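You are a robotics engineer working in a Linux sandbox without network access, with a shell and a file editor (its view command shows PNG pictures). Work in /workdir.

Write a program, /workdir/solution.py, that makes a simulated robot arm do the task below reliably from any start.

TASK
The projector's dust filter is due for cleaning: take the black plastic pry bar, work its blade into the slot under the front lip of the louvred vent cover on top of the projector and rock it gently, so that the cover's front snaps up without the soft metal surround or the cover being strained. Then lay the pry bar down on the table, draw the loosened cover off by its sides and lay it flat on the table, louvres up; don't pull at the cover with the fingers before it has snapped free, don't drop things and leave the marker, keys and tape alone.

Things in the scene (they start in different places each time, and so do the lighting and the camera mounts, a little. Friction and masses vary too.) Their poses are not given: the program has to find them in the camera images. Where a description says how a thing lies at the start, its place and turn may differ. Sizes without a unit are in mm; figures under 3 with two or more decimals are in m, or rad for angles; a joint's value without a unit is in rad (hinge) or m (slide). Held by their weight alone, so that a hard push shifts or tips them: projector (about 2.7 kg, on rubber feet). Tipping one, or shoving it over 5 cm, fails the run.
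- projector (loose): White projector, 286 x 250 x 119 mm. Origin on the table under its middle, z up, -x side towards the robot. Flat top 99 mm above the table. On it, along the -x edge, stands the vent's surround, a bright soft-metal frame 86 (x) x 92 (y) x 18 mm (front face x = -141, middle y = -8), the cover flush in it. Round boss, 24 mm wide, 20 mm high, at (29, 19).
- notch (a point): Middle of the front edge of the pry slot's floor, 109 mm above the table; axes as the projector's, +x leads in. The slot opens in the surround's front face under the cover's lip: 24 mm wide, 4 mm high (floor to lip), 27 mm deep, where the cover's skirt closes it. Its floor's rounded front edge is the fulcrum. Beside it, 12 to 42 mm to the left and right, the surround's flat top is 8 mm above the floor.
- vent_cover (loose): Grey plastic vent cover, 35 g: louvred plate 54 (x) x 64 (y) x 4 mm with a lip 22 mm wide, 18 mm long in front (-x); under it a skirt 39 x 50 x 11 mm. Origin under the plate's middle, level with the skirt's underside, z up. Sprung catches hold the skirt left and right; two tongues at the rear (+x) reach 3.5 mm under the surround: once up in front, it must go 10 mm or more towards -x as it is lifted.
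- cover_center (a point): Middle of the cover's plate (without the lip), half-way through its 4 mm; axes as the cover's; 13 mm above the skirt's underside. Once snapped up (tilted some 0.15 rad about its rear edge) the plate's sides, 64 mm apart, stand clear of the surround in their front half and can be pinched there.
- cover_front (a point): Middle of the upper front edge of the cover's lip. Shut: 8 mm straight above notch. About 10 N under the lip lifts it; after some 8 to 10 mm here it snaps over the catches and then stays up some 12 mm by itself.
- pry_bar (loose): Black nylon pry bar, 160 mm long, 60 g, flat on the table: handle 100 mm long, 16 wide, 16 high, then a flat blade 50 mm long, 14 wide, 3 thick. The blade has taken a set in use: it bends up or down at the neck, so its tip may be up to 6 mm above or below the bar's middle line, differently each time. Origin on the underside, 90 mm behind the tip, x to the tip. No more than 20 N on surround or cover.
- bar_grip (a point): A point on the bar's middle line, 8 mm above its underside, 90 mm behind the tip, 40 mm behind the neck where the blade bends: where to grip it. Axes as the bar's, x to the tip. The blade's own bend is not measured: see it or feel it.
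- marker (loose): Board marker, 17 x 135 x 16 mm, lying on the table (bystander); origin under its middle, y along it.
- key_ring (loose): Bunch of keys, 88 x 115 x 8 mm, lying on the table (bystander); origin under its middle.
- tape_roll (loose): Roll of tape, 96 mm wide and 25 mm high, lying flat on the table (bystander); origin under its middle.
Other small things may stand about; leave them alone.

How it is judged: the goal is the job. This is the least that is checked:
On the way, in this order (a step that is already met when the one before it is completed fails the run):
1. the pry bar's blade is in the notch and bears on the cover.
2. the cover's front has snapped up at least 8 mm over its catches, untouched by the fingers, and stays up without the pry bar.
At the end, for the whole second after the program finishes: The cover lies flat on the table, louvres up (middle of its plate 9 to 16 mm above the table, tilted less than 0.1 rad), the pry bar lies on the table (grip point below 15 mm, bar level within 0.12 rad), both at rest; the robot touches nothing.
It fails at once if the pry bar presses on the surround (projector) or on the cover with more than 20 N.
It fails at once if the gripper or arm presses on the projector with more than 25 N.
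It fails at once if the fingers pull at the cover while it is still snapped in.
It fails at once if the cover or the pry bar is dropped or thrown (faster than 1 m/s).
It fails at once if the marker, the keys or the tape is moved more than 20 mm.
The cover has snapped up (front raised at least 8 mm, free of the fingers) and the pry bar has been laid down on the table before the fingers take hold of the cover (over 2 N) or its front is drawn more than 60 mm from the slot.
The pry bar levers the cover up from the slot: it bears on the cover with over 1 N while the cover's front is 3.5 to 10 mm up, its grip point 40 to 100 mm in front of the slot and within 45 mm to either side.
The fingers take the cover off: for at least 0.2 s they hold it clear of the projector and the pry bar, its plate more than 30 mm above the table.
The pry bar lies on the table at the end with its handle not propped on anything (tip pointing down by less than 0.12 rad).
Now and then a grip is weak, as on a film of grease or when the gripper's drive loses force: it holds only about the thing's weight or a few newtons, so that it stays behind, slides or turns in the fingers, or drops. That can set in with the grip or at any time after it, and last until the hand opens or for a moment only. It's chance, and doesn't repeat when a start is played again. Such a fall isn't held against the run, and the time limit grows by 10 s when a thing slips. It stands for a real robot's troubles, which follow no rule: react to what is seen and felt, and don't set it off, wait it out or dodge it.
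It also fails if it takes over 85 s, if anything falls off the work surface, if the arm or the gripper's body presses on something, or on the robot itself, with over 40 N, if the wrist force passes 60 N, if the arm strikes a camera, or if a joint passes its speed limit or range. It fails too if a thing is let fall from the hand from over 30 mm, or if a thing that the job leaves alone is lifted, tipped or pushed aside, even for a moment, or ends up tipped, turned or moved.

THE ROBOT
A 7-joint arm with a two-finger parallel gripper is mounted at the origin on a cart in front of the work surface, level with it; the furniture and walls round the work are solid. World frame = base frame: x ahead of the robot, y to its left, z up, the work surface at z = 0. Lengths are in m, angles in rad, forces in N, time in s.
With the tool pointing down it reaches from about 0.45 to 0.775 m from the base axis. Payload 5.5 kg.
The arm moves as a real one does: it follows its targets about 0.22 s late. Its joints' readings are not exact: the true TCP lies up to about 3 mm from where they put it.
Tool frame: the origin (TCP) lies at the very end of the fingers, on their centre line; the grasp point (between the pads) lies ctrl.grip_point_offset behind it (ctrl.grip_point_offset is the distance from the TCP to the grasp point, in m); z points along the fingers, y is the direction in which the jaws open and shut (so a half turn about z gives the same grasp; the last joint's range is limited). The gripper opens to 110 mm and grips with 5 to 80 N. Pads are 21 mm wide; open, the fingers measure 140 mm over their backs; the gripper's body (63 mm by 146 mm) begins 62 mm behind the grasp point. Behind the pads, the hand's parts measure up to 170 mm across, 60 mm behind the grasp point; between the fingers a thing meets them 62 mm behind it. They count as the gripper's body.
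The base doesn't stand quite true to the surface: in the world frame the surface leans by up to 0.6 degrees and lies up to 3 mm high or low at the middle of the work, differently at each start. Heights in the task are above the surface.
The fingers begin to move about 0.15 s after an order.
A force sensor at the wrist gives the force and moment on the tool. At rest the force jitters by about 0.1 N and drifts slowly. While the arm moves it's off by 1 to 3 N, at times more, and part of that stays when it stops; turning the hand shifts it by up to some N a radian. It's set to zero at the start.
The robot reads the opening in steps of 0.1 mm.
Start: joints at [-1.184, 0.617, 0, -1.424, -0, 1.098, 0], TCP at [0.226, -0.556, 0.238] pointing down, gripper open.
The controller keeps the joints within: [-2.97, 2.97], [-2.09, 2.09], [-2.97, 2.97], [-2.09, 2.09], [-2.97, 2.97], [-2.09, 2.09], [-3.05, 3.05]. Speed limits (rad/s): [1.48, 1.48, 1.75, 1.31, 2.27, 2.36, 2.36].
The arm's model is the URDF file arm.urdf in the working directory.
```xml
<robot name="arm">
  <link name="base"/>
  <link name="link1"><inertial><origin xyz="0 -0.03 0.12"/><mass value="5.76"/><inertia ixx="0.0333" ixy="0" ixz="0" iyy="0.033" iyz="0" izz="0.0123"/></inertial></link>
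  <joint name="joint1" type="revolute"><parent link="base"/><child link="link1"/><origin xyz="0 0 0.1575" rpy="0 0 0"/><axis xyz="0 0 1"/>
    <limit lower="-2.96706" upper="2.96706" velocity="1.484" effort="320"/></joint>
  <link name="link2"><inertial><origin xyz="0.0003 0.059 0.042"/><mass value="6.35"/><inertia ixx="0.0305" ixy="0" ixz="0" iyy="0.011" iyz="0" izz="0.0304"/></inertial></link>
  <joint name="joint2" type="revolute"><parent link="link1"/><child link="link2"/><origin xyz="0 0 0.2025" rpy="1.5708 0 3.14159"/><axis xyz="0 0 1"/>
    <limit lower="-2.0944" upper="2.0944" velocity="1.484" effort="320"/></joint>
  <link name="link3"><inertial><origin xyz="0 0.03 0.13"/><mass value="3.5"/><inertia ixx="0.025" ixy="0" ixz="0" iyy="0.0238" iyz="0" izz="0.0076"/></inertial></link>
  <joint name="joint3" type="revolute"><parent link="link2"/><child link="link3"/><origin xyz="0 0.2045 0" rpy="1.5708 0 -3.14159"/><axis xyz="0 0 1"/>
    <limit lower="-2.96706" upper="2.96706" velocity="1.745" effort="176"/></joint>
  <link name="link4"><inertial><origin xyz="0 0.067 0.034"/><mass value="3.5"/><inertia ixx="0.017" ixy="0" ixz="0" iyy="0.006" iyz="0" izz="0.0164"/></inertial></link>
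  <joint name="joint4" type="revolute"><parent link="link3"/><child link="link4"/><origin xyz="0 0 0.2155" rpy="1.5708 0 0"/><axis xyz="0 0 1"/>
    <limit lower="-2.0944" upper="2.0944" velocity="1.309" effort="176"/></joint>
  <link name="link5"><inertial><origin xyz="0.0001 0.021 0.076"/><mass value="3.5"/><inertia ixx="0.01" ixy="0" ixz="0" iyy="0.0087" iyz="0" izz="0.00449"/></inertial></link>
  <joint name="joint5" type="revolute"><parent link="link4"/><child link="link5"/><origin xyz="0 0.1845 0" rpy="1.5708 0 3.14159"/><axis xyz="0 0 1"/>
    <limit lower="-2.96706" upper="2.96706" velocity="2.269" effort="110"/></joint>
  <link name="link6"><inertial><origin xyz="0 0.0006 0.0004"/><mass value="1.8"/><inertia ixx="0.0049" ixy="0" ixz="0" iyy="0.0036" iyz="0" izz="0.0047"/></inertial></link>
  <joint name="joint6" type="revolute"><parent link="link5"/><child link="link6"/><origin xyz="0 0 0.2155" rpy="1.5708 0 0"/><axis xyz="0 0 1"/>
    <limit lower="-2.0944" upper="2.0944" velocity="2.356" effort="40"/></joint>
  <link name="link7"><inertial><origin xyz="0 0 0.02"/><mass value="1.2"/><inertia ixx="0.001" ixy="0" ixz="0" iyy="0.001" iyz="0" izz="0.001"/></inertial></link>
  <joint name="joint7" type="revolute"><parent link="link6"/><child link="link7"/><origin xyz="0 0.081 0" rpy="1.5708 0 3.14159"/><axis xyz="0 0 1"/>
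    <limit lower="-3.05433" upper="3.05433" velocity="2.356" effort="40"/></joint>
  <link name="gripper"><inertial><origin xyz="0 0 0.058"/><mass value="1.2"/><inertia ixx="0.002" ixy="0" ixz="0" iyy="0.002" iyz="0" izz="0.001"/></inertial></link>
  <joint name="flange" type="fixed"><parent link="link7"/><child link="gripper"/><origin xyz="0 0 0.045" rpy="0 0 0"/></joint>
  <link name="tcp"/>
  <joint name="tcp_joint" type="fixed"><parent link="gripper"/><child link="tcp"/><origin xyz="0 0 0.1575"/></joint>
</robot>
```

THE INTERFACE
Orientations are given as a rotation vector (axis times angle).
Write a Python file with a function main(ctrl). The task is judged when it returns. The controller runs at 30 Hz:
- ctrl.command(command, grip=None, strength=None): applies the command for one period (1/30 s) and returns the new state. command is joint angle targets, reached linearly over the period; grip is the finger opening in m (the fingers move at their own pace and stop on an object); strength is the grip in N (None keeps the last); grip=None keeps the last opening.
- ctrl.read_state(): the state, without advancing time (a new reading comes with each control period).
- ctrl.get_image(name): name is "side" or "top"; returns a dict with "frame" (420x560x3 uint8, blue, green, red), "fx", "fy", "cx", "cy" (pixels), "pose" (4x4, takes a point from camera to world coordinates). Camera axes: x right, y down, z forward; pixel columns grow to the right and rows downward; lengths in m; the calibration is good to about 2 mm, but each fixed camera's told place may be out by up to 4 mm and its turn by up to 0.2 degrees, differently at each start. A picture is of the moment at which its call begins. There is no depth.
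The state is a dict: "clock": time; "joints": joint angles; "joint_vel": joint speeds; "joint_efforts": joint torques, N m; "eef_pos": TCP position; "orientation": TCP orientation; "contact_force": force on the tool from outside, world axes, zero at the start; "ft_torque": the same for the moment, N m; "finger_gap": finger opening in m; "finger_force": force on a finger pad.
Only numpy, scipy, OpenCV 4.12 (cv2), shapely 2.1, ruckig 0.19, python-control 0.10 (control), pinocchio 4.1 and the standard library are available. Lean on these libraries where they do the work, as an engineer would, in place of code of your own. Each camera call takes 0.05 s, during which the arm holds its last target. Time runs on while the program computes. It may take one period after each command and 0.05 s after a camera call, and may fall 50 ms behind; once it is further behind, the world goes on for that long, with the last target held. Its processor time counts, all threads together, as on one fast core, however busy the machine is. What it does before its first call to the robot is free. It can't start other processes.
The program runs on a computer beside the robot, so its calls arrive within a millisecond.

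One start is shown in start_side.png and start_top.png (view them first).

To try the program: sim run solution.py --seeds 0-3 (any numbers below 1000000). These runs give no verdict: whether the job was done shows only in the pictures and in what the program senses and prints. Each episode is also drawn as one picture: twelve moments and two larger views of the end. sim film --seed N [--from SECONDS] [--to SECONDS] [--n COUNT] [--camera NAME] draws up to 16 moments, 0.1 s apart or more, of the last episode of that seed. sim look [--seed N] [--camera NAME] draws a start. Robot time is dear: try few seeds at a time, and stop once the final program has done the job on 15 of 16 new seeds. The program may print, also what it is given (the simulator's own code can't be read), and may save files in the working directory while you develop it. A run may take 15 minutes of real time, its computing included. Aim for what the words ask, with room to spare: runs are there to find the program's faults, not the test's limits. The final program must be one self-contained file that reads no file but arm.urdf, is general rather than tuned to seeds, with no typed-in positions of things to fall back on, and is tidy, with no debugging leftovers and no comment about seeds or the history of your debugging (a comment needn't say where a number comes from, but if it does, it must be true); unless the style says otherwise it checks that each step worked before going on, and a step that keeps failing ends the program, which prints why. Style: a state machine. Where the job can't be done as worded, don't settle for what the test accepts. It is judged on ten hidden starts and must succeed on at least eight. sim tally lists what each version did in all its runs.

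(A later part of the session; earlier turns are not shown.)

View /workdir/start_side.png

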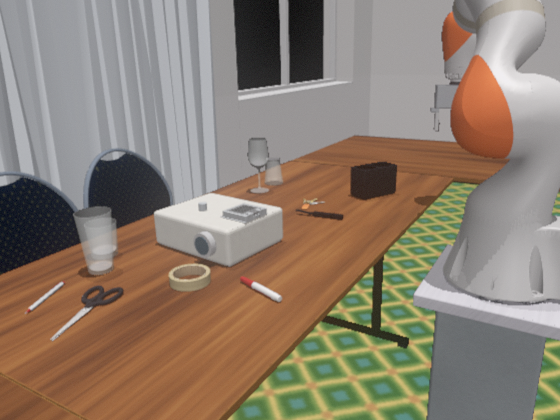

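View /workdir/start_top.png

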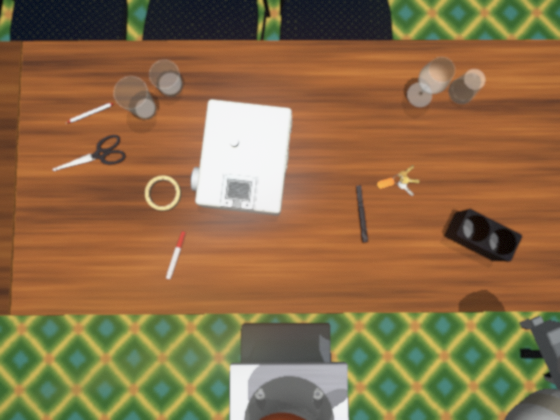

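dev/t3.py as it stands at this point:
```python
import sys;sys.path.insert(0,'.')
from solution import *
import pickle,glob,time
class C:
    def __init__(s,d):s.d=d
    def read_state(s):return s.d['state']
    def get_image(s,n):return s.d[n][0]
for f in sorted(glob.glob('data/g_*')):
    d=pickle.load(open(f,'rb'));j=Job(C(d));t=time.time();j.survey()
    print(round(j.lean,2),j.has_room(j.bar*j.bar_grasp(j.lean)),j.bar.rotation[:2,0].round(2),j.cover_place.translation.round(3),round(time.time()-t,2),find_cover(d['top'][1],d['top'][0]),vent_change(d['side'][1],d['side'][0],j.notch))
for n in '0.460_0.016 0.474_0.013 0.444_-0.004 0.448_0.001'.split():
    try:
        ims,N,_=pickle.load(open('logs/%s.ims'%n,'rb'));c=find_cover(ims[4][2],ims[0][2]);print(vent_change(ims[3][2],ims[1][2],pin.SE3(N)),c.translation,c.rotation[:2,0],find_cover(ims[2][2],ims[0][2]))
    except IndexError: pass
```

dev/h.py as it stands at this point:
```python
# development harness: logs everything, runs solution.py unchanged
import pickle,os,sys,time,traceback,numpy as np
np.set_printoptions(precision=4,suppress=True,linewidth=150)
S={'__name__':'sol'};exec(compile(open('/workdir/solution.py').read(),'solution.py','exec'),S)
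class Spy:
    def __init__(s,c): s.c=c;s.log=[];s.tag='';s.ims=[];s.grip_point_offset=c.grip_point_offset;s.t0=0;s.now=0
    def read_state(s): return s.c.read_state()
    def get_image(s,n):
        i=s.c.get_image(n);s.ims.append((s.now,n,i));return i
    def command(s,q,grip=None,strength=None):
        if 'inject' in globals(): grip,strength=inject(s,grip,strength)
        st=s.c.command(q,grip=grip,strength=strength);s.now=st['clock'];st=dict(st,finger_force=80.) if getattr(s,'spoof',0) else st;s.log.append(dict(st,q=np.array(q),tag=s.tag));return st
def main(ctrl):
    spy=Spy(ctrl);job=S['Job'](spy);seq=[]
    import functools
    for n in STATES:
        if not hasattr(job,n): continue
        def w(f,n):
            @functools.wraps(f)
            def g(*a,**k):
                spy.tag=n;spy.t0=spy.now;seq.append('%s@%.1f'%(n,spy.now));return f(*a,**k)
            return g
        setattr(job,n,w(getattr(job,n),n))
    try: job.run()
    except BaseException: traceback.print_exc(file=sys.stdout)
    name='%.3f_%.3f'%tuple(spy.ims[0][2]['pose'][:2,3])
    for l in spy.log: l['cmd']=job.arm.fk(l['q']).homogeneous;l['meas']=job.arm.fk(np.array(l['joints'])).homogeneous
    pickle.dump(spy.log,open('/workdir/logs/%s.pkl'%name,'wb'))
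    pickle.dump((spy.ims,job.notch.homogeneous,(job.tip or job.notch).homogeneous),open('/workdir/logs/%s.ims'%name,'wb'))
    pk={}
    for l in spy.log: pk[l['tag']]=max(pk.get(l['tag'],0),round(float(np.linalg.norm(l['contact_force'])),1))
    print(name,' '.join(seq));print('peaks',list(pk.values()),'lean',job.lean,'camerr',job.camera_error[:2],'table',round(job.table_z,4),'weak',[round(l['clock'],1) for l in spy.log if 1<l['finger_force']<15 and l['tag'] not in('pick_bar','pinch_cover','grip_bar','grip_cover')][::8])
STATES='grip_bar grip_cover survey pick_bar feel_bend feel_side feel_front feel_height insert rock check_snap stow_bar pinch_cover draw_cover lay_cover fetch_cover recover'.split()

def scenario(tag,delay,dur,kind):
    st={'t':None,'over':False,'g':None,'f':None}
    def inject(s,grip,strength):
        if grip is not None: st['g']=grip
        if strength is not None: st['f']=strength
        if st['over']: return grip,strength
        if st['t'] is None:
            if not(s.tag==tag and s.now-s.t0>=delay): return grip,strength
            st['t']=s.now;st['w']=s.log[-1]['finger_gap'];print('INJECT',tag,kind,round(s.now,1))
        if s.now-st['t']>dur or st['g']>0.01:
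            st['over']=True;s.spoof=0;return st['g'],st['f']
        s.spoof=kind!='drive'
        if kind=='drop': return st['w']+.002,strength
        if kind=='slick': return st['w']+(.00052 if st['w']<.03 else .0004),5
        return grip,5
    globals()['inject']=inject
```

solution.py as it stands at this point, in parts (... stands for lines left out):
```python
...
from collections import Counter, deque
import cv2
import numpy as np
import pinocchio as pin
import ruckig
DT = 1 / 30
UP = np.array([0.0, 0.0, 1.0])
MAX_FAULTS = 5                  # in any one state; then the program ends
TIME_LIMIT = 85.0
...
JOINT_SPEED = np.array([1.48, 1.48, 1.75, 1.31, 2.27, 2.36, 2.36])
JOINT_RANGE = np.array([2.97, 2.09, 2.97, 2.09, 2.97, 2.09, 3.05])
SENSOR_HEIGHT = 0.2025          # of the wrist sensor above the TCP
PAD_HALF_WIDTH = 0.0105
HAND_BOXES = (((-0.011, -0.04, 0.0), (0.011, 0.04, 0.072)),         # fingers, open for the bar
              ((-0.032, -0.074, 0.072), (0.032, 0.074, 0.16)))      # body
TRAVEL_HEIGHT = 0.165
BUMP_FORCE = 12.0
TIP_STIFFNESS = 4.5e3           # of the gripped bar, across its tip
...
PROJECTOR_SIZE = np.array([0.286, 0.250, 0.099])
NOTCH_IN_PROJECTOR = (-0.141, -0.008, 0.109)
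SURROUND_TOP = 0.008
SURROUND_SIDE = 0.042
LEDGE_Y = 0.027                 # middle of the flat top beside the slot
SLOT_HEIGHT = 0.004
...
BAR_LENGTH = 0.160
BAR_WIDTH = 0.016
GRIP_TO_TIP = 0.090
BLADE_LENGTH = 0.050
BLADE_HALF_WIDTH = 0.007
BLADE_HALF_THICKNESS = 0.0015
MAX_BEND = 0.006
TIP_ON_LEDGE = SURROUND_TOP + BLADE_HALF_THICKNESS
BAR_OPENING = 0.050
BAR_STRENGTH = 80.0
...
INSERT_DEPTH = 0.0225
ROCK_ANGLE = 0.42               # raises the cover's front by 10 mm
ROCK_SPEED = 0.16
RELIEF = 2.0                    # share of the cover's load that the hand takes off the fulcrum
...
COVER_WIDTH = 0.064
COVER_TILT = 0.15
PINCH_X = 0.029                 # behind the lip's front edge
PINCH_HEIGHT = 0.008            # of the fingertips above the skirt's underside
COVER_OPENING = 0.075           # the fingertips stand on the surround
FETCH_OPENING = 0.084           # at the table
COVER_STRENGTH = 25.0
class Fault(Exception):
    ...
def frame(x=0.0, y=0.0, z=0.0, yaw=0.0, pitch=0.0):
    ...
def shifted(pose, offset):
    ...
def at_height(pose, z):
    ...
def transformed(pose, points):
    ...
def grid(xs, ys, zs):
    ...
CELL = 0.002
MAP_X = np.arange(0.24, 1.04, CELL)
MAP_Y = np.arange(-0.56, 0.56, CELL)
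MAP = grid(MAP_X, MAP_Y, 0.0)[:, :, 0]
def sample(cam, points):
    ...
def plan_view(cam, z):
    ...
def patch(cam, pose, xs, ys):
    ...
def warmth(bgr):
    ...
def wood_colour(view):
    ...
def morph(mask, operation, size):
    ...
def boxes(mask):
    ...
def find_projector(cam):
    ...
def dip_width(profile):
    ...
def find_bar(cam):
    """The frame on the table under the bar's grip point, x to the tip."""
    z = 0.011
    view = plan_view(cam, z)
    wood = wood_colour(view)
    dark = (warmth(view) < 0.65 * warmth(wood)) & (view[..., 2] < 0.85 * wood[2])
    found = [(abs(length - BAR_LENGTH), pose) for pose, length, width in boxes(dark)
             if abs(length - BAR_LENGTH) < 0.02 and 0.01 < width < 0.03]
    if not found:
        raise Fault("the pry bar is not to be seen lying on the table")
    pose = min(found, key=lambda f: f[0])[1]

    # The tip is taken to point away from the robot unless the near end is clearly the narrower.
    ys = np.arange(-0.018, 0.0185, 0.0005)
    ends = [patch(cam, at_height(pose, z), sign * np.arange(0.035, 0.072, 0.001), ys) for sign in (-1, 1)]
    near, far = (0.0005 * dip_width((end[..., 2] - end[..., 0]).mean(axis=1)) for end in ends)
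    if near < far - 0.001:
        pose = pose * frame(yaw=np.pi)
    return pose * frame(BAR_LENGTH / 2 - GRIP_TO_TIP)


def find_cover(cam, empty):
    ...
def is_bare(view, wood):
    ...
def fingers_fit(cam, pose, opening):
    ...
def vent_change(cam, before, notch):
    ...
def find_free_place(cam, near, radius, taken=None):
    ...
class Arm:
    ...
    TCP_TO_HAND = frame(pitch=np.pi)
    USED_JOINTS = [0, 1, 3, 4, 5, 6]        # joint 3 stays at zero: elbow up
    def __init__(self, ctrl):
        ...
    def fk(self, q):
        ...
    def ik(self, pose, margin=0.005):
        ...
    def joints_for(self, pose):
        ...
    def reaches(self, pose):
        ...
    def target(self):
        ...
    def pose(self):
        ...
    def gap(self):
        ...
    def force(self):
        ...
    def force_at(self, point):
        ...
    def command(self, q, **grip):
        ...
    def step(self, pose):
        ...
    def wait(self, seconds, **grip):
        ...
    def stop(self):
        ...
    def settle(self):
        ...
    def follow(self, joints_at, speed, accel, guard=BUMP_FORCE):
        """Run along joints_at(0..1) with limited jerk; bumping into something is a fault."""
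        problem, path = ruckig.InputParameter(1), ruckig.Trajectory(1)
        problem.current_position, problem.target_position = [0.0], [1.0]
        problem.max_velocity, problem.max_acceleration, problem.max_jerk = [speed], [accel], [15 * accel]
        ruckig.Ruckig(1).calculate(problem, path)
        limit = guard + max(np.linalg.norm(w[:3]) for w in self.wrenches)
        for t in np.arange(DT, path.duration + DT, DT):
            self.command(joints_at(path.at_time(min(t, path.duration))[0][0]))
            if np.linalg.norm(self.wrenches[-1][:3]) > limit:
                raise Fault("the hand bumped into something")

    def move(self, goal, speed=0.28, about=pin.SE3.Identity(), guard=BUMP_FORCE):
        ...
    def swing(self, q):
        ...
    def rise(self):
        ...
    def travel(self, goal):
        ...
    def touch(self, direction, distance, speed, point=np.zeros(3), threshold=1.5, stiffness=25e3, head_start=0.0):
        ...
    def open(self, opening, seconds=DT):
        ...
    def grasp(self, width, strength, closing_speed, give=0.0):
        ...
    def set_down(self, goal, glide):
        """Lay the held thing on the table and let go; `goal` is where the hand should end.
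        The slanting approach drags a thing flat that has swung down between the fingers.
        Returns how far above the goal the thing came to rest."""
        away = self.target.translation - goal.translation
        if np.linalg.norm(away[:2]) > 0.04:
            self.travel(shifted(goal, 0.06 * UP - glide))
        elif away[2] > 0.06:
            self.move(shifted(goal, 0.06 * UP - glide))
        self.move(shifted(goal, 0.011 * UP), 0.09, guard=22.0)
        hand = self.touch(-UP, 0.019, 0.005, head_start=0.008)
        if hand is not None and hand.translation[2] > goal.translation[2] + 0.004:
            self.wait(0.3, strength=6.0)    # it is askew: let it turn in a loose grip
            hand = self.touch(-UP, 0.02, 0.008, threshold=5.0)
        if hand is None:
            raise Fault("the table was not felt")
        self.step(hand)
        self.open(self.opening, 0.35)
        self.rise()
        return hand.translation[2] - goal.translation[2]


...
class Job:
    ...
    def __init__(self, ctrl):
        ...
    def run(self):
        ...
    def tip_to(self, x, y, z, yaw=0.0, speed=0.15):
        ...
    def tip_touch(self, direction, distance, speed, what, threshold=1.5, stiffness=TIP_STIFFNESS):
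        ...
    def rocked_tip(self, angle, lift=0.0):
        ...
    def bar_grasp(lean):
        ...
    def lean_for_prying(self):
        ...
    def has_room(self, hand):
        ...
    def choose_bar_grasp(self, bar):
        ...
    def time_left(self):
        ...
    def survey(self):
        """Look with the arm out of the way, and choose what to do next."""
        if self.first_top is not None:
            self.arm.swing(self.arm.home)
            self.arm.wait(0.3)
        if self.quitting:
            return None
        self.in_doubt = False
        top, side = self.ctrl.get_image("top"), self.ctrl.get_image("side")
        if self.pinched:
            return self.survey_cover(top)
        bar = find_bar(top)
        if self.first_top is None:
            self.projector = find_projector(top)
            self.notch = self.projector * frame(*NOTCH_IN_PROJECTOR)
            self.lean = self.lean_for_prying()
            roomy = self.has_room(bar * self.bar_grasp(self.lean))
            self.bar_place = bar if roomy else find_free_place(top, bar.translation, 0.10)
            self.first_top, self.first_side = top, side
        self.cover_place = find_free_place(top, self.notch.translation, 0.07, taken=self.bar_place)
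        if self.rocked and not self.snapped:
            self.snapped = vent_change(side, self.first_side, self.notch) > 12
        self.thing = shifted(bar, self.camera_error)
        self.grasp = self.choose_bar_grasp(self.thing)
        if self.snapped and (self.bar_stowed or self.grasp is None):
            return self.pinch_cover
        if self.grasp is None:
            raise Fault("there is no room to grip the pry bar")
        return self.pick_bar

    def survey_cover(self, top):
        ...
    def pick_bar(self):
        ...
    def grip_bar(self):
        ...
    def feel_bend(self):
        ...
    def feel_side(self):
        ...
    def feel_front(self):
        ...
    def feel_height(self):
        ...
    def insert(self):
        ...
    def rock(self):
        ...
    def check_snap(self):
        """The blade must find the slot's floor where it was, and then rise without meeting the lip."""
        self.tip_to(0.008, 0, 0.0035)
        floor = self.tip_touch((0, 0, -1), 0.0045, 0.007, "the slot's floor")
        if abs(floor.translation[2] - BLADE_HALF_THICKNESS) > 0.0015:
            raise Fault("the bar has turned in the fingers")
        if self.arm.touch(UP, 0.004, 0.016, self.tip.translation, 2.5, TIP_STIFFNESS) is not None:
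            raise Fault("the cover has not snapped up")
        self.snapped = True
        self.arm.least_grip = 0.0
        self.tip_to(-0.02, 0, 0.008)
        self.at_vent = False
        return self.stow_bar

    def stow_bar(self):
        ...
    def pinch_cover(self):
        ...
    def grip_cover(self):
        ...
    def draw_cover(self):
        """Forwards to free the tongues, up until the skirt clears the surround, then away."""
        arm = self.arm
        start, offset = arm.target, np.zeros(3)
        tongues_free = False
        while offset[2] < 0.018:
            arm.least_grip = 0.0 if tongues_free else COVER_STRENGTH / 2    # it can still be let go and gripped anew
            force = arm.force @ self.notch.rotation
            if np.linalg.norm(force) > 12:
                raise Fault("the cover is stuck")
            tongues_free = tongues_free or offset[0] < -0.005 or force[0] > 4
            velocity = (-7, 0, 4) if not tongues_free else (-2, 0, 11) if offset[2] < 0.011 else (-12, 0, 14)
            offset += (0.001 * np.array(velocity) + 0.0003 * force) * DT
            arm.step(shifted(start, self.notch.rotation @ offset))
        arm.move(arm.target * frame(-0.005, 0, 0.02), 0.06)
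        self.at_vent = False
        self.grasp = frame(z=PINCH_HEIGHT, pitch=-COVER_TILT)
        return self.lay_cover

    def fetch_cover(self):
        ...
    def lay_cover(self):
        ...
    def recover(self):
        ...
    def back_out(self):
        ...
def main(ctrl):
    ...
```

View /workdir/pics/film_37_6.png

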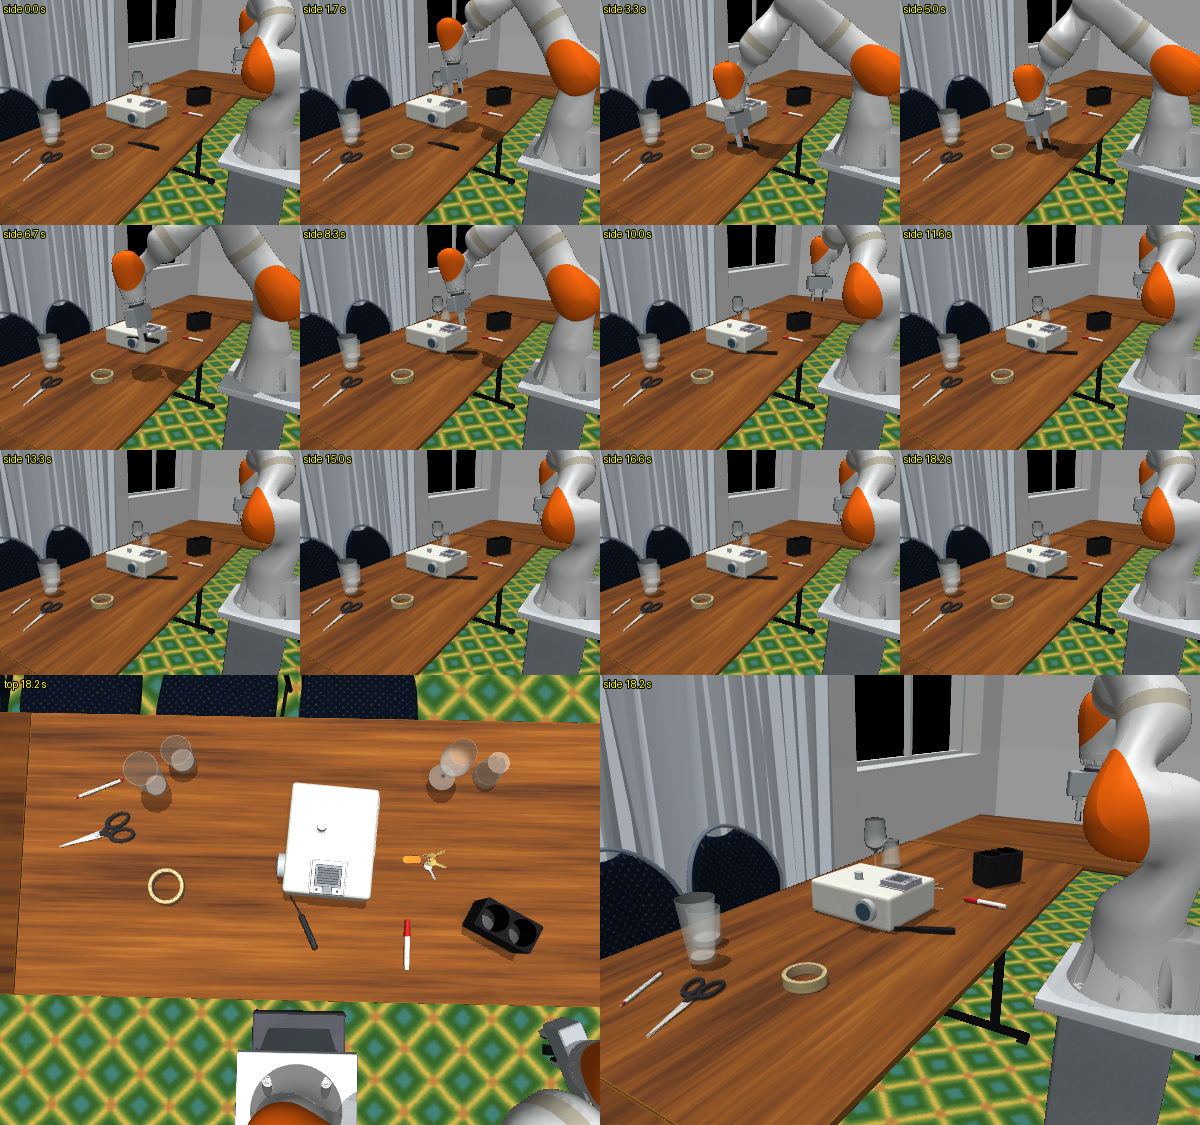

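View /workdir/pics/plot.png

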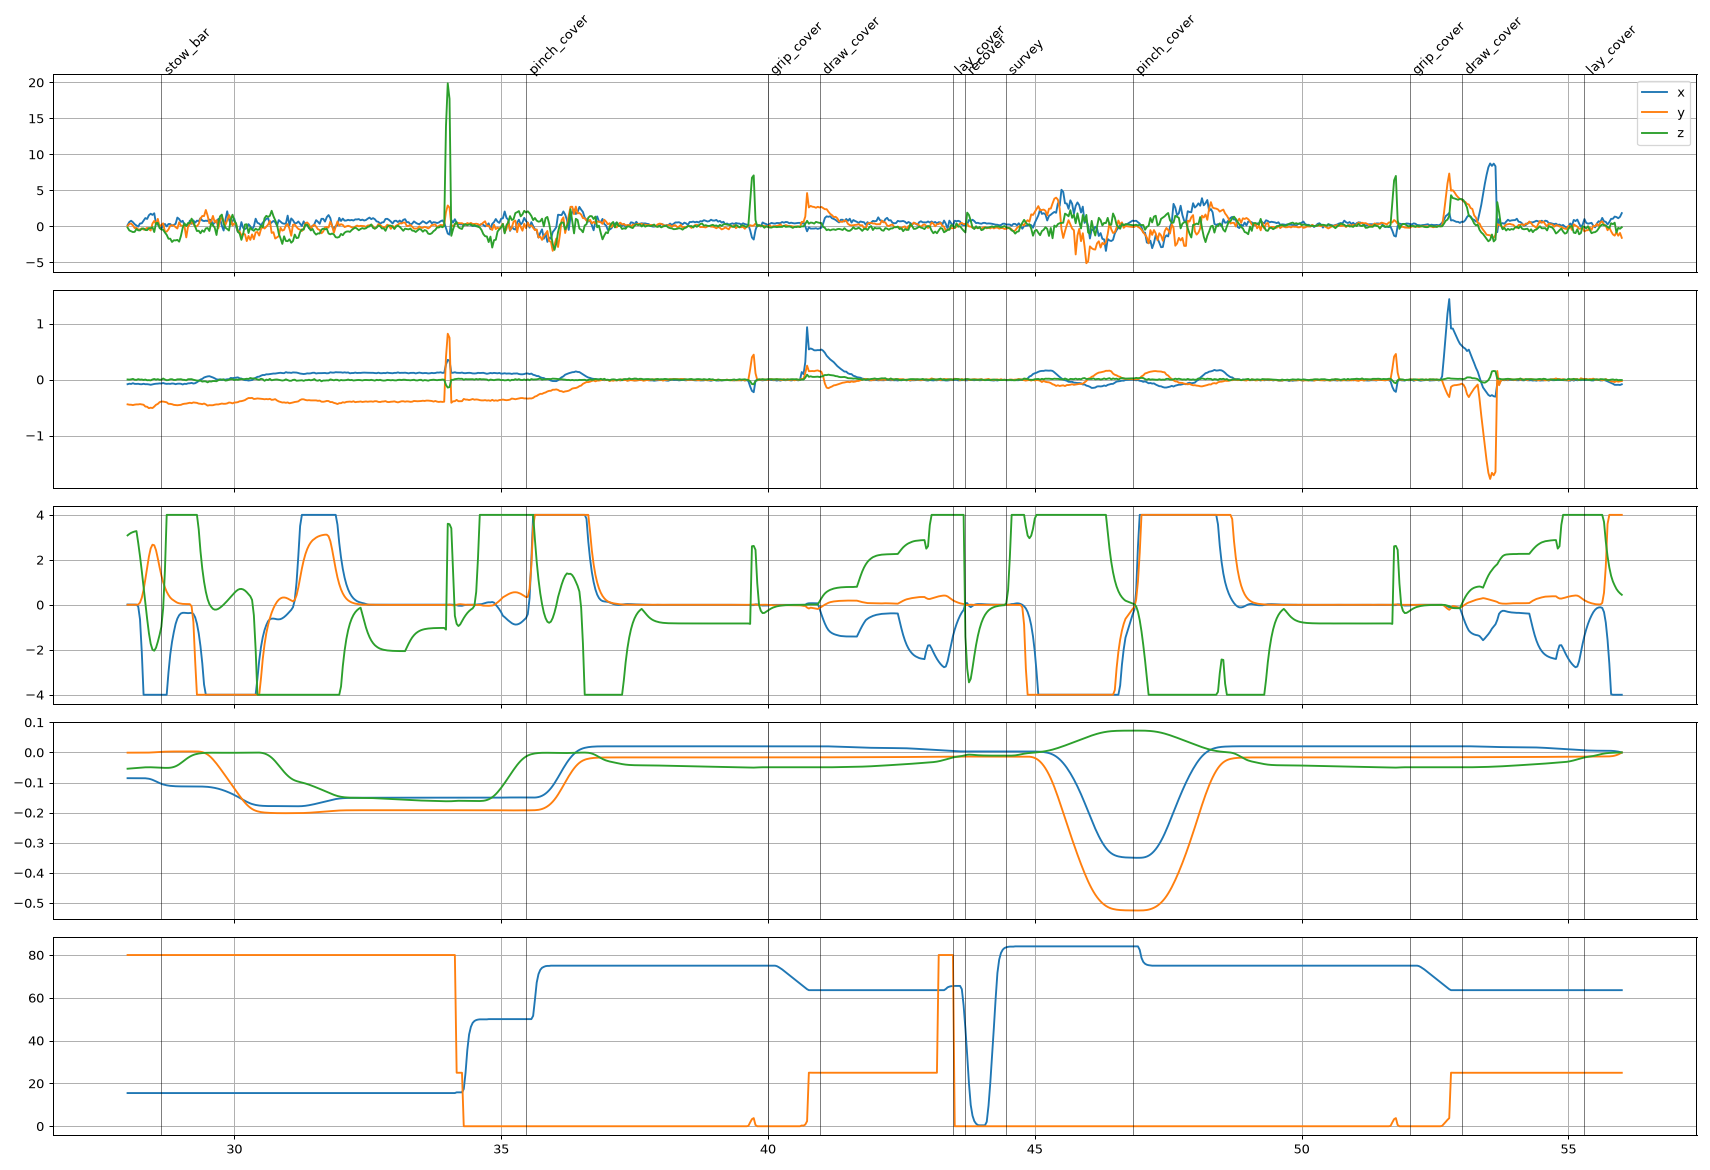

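```bash
cd /workdir; python3 - <<'E'
s=open('solution.py').read()
def rep(a,b):
    global s
    assert s.count(a)==1,a
    s=s.replace(a,b)
rep('''    """The frame on the table under the bar's grip point, x to the tip."""
''','''    """The frame on the table under the bar's grip point, x to the tip; or None if only the
    handle shows, as when the bar has fallen on its side."""
''')
rep('''    found = [(abs(length - BAR_LENGTH), pose) for pose, length, width in boxes(dark)
             if abs(length - BAR_LENGTH) < 0.02 and 0.01 < width < 0.03]
    if not found:
        raise Fault("the pry bar is not to be seen lying on the table")
    pose = min(found, key=lambda f: f[0])[1]
''','''    found = [(abs(length - BAR_LENGTH), pose) for pose, length, width in boxes(dark)
             if 0.095 < length < 0.18 and 0.013 < width < 0.03]
    if not found:
        raise Fault("the pry bar is not to be seen lying on the table")
    misfit, pose = min(found, key=lambda f: f[0])
    if misfit > 0.02:
        return None
''')
rep('''        bar = find_bar(top)
        if self.first_top is None:''','''        if self.rocked and not self.snapped:
            self.snapped = vent_change(side, self.first_side, self.notch) > 12
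        bar = find_bar(top)
        if bar is None and not self.snapped:
            raise Fault("the pry bar does not lie flat, and the hand cannot turn it over")
        if self.first_top is None:''')
rep('''        if self.rocked and not self.snapped:
            self.snapped = vent_change(side, self.first_side, self.notch) > 12
        self.thing = shifted(bar, self.camera_error)
        self.grasp = self.choose_bar_grasp(self.thing)
        if self.snapped and (self.bar_stowed or self.grasp is None):
            return self.pinch_cover
        if self.grasp is None:
            raise Fault("there is no room to grip the pry bar")
        return self.pick_bar
''','''        if self.snapped and (self.bar_stowed or bar is None):
            return self.pinch_cover
        self.thing = shifted(bar, self.camera_error)
        self.grasp = self.choose_bar_grasp(self.thing)
        if self.grasp is not None:
            return self.pick_bar
        if self.snapped:
            return self.pinch_cover
        raise Fault("there is no room to grip the pry bar")
''')
rep('''                raise Fault("the hand bumped''','''                self.stop()
                raise Fault("the hand bumped''')
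rep('''        arm.least_grip = 0.0
        arm.stop()
''','''        arm.least_grip = 0.0
        if self.at_vent:
            arm.stop()
        else:
            arm.wait(0.25)                  # coast, so as not to shake a weakly held thing loose
''')
rep("head_start=0.008","head_start=0.007")
open('solution.py','w').write(s)
s=open('dev/h.py').read()
s=s.replace("    try: job.run()","""    A=job.arm;ot,of=A.touch,A.force_at;rec=[];T=[]
    def fa(p): r=of(p);rec.append(r);return r
    def to(d,*a,**k):
        rec.clear();r=ot(d,*a,**k);p=[-x@d for x in rec];T.append('%.1f/%.1f'%(max(p[:-8]+[0]),max(p[-5:])));return r
    A.touch,A.force_at=to,fa
    try: job.run()""")
s=s.replace("    print(name,","    print('touch',*T)\n    print(name,")
open('dev/h.py','w').write(s)
E
sed -i 's/j\.bar\*/j.thing*/; s/j\.bar\./j.thing./' dev/t3.py; python3 dev/t3.py 2>&1 | head -16; sim run dev/h.py --seeds 100-103
```

```text
0.35 True [ 1.   -0.08] [0.61  0.208 0.   ] 0.1 None 1.3333333
0.15 True [ 0.96 -0.29] [0.482 0.032 0.   ] 0.07 None 1.0
0.45 True [ 1.   -0.08] [ 0.432 -0.186  0.   ] 0.1 None 1.0
0.15 True [ 0.99 -0.14] [0.45  0.138 0.   ] 0.08 None 1.0
0.15 True [ 0.92 -0.4 ] [0.468 0.044 0.   ] 0.07 None 1.0
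0.15 True [0.99 0.14] [0.436 0.182 0.   ] 0.07 None 1.3333334
0.25 True [1.   0.06] [0.462 0.096 0.   ] 0.09 None 1.0
0.25 True [ 0.86 -0.51] [0.464 0.076 0.   ] 0.09 None 1.3333334
0.4 True [ 0.96 -0.27] [ 0.452 -0.134  0.   ] 0.08 None 1.3333334
0.3 True [1. 0.] [ 0.46  -0.104  0.   ] 0.08 None 1.0
0.45 True [ 0.95 -0.32] [0.456 0.124 0.   ] 0.08 None 1.3333334
0.3 True [ 0.87 -0.5 ] [0.462 0.096 0.   ] 0.08 None 1.3333334
0.45 True [0.95 0.32] [0.432 0.186 0.   ] 0.07 None 1.0
0.25 True [0.95 0.32] [0.462 0.088 0.   ] 0.07 None 1.3333334
0.4 True [0.98 0.2 ] [ 0.52  -0.316  0.   ] 0.07 None 1.0
0.15 True [0.98 0.2 ] [0.48  0.116 0.   ] 0.08 None 1.3333334
seed 100: ran (55.3 s)
  peaks (forces smoothed over 0.04 s; joint_speed as a share of its limit): {'wrist_N': 15.15, 'joint_speed': 0.7}
  printed:
    draw_cover: the grip has gone weak
    Done: the cover and the pry bar lie on the table.
    touch 0.6/17.8 0.7/5.2 0.1/2.9 0.1/5.3 0.3/2.8 0.2/3.4 0.5/0.6 1.0/16.2 0.4/6.1 0.3/2.5
    0.438_0.018 survey@0.0 pick_bar@0.0 grip_bar@5.2 feel_bend@5.9 feel_side@10.6 feel_front@14.6 feel_height@17.2 insert@19.2 rock@22.6 check_snap@26.3 stow_bar@28.9 pinch_cover@35.7 grip_cover@39.8 draw_cover@40.8 recover@40.8 grip_cover@41.6 draw_cover@42.6 lay_cover@45.1 survey@51.8
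    peaks [18.1, 2.3, 4.9, 3.3, 5.3, 2.6, 1.7, 5.0, 3.1, 15.7, 6.6, 1.5, 1.2, 1.0, 3.5, 5.0] lean 0.15 camerr [-0.0019  0.004 ] table -0.0012 weak [40.8, 41.1]
seed 101: ran (54.16 s, 0.06 s of it while the program computed)
  peaks (forces smoothed over 0.04 s; joint_speed as a share of its limit): {'wrist_N': 14.08, 'joint_speed': 0.7}
  printed:
    Done: the cover and the pry bar lie on the table.
    touch 0.3/16.3 0.4/3.2 0.0/3.3 0.4/5.3 0.5/3.0 0.6/2.9 0.3/0.5 0.3/15.9 0.5/5.8 0.4/3.7
    0.429_0.028 survey@0.0 pick_bar@0.0 grip_bar@6.0 feel_bend@6.7 feel_side@11.3 feel_front@15.7 feel_height@18.1 insert@20.1 rock@23.6 check_snap@27.2 stow_bar@29.8 pinch_cover@37.3 grip_cover@41.1 draw_cover@42.1 lay_cover@44.6 survey@50.9
    peaks [16.9, 2.9, 3.4, 3.2, 5.7, 2.4, 1.6, 3.3, 2.3, 15.8, 6.1, 3.8, 2.0, 4.3, 3.9] lean 0.15 camerr [ 0.0036 -0.0028] table -0.0051 weak []
seed 102: ran (55.73 s, 0.06 s of it while the program computed)
  peaks (forces smoothed over 0.04 s; joint_speed as a share of its limit): {'wrist_N': 13.79, 'joint_speed': 0.7}
  printed:
    Done: the cover and the pry bar lie on the table.
    touch 0.9/14.0 0.6/4.0 0.1/3.8 0.1/4.0 0.2/2.5 0.1/2.6 0.6/1.0 0.4/16.0 0.5/9.0 0.4/10.8 0.5/7.4
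    0.466_-0.003 survey@0.0 pick_bar@0.0 grip_bar@4.7 feel_bend@5.4 feel_side@10.8 feel_front@15.6 feel_height@17.9 insert@20.1 rock@23.6 check_snap@27.2 stow_bar@29.8 pinch_cover@37.5 grip_cover@41.5 draw_cover@42.5 lay_cover@45.0 survey@52.0
    peaks [14.0, 1.3, 3.5, 3.3, 4.0, 2.0, 1.5, 2.3, 2.2, 15.9, 9.6, 9.3, 4.5, 10.9, 4.6] lean 0.2 camerr [-0.0031 -0.0081] table -0.0049 weak [49.7, 50.0, 50.2, 50.5]
seed 103: ran (61.53 s)
  peaks (forces smoothed over 0.04 s; joint_speed as a share of its limit): {'wrist_N': 12.15, 'joint_speed': 0.7}
  printed:
    survey: the cover is not to be seen lying flat on the table
    survey: the cover is not to be seen lying flat on the table
    survey: the cover is not to be seen lying flat on the table
    survey: the cover is not to be seen lying flat on the table
    survey: the cover is not to be seen lying flat on the table
    Giving up: survey keeps failing.
    touch 0.3/13.3 1.0/3.9 0.1/3.1 0.1/6.1 0.1/2.5 0.3/3.1 0.2/0.6 0.6/11.2 0.4/7.1 0.2/4.5
    0.441_-0.004 survey@0.0 pick_bar@0.0 grip_bar@5.8 feel_bend@6.5 feel_side@10.8 feel_front@15.9 feel_height@18.3 insert@20.3 rock@23.8 check_snap@27.5 stow_bar@30.1 pinch_cover@37.3 grip_cover@41.7 draw_cover@42.6 lay_cover@45.1 survey@51.6 recover@54.1 survey@54.9 recover@55.3 survey@56.2 recover@56.5 survey@57.4 recover@57.8 survey@58.6 recover@59.0 survey@59.9
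    peaks [13.3, 1.6, 3.6, 3.5, 6.2, 2.3, 1.6, 2.4, 2.5, 10.6, 7.0, 10.0, 5.6, 4.3, 5.3, 0.9] lean 0.5000000000000001 camerr [ 0.0036 -0.0113] table -0.0039 weak []
seed 100 drawn, picture: /workdir/pics/film_44_100.png
seed 101 drawn, picture: /workdir/pics/film_44_101.png
seed 102 drawn, picture: /workdir/pics/film_44_102.png
seed 103 drawn, picture: /workdir/pics/film_44_103.png
4 run
```

View /workdir/pics/film_44_103.png

```bash
cd /workdir; python3 - <<'E'
import sys;sys.path.insert(0,'.')
from solution import *
import pickle
ims,N,_=pickle.load(open('logs/0.441_-0.004.ims','rb'));t=[i[2] for i in ims if i[1]=='top']
v,b=plan_view(t[1],.014),plan_view(t[0],.014);w=warmth(wood_colour(v));g=(warmth(v)<.5*w)&(warmth(b)>.6*w)
print(w,[(p.translation,l,x) for p,l,x in boxes(morph(g,cv2.MORPH_OPEN,15))])
im=np.hstack([v,np.dstack([np.clip(warmth(v)/w*200,0,255)]*3),np.dstack([g*255]*3)])[150:420].astype(np.uint8);cv2.imwrite('pics/z.png',cv2.resize(im,None,fx=1.6,fy=1.6))
E
```

View /workdir/pics/z.png

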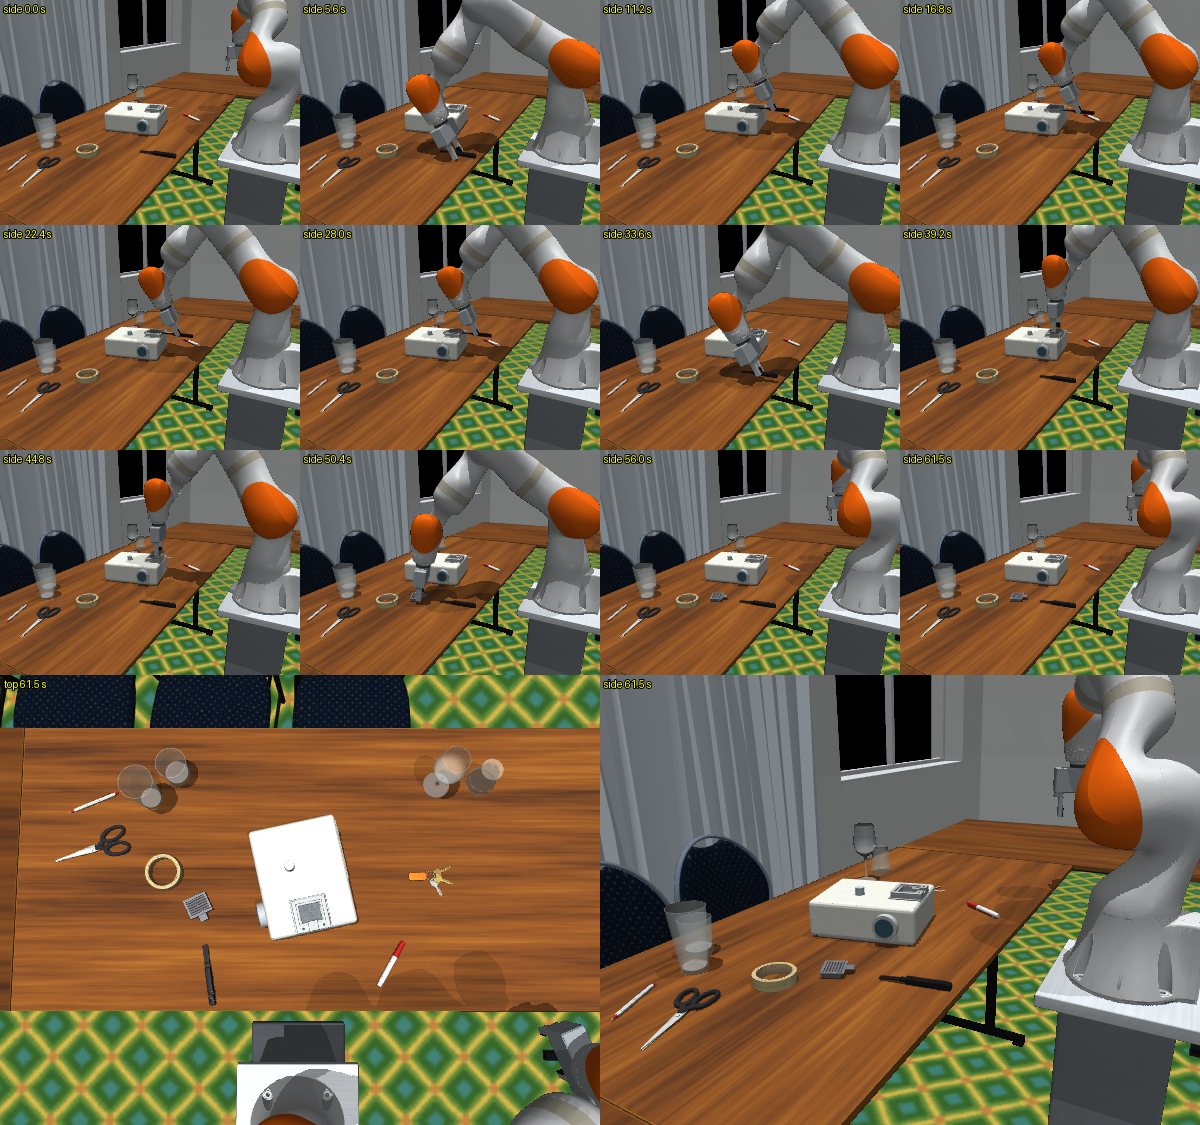

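```text
0.47926268 [(array([0.559     , 0.27100006, 0.        ]), 0.07802630615234375, 0.07087089538574219)]
```

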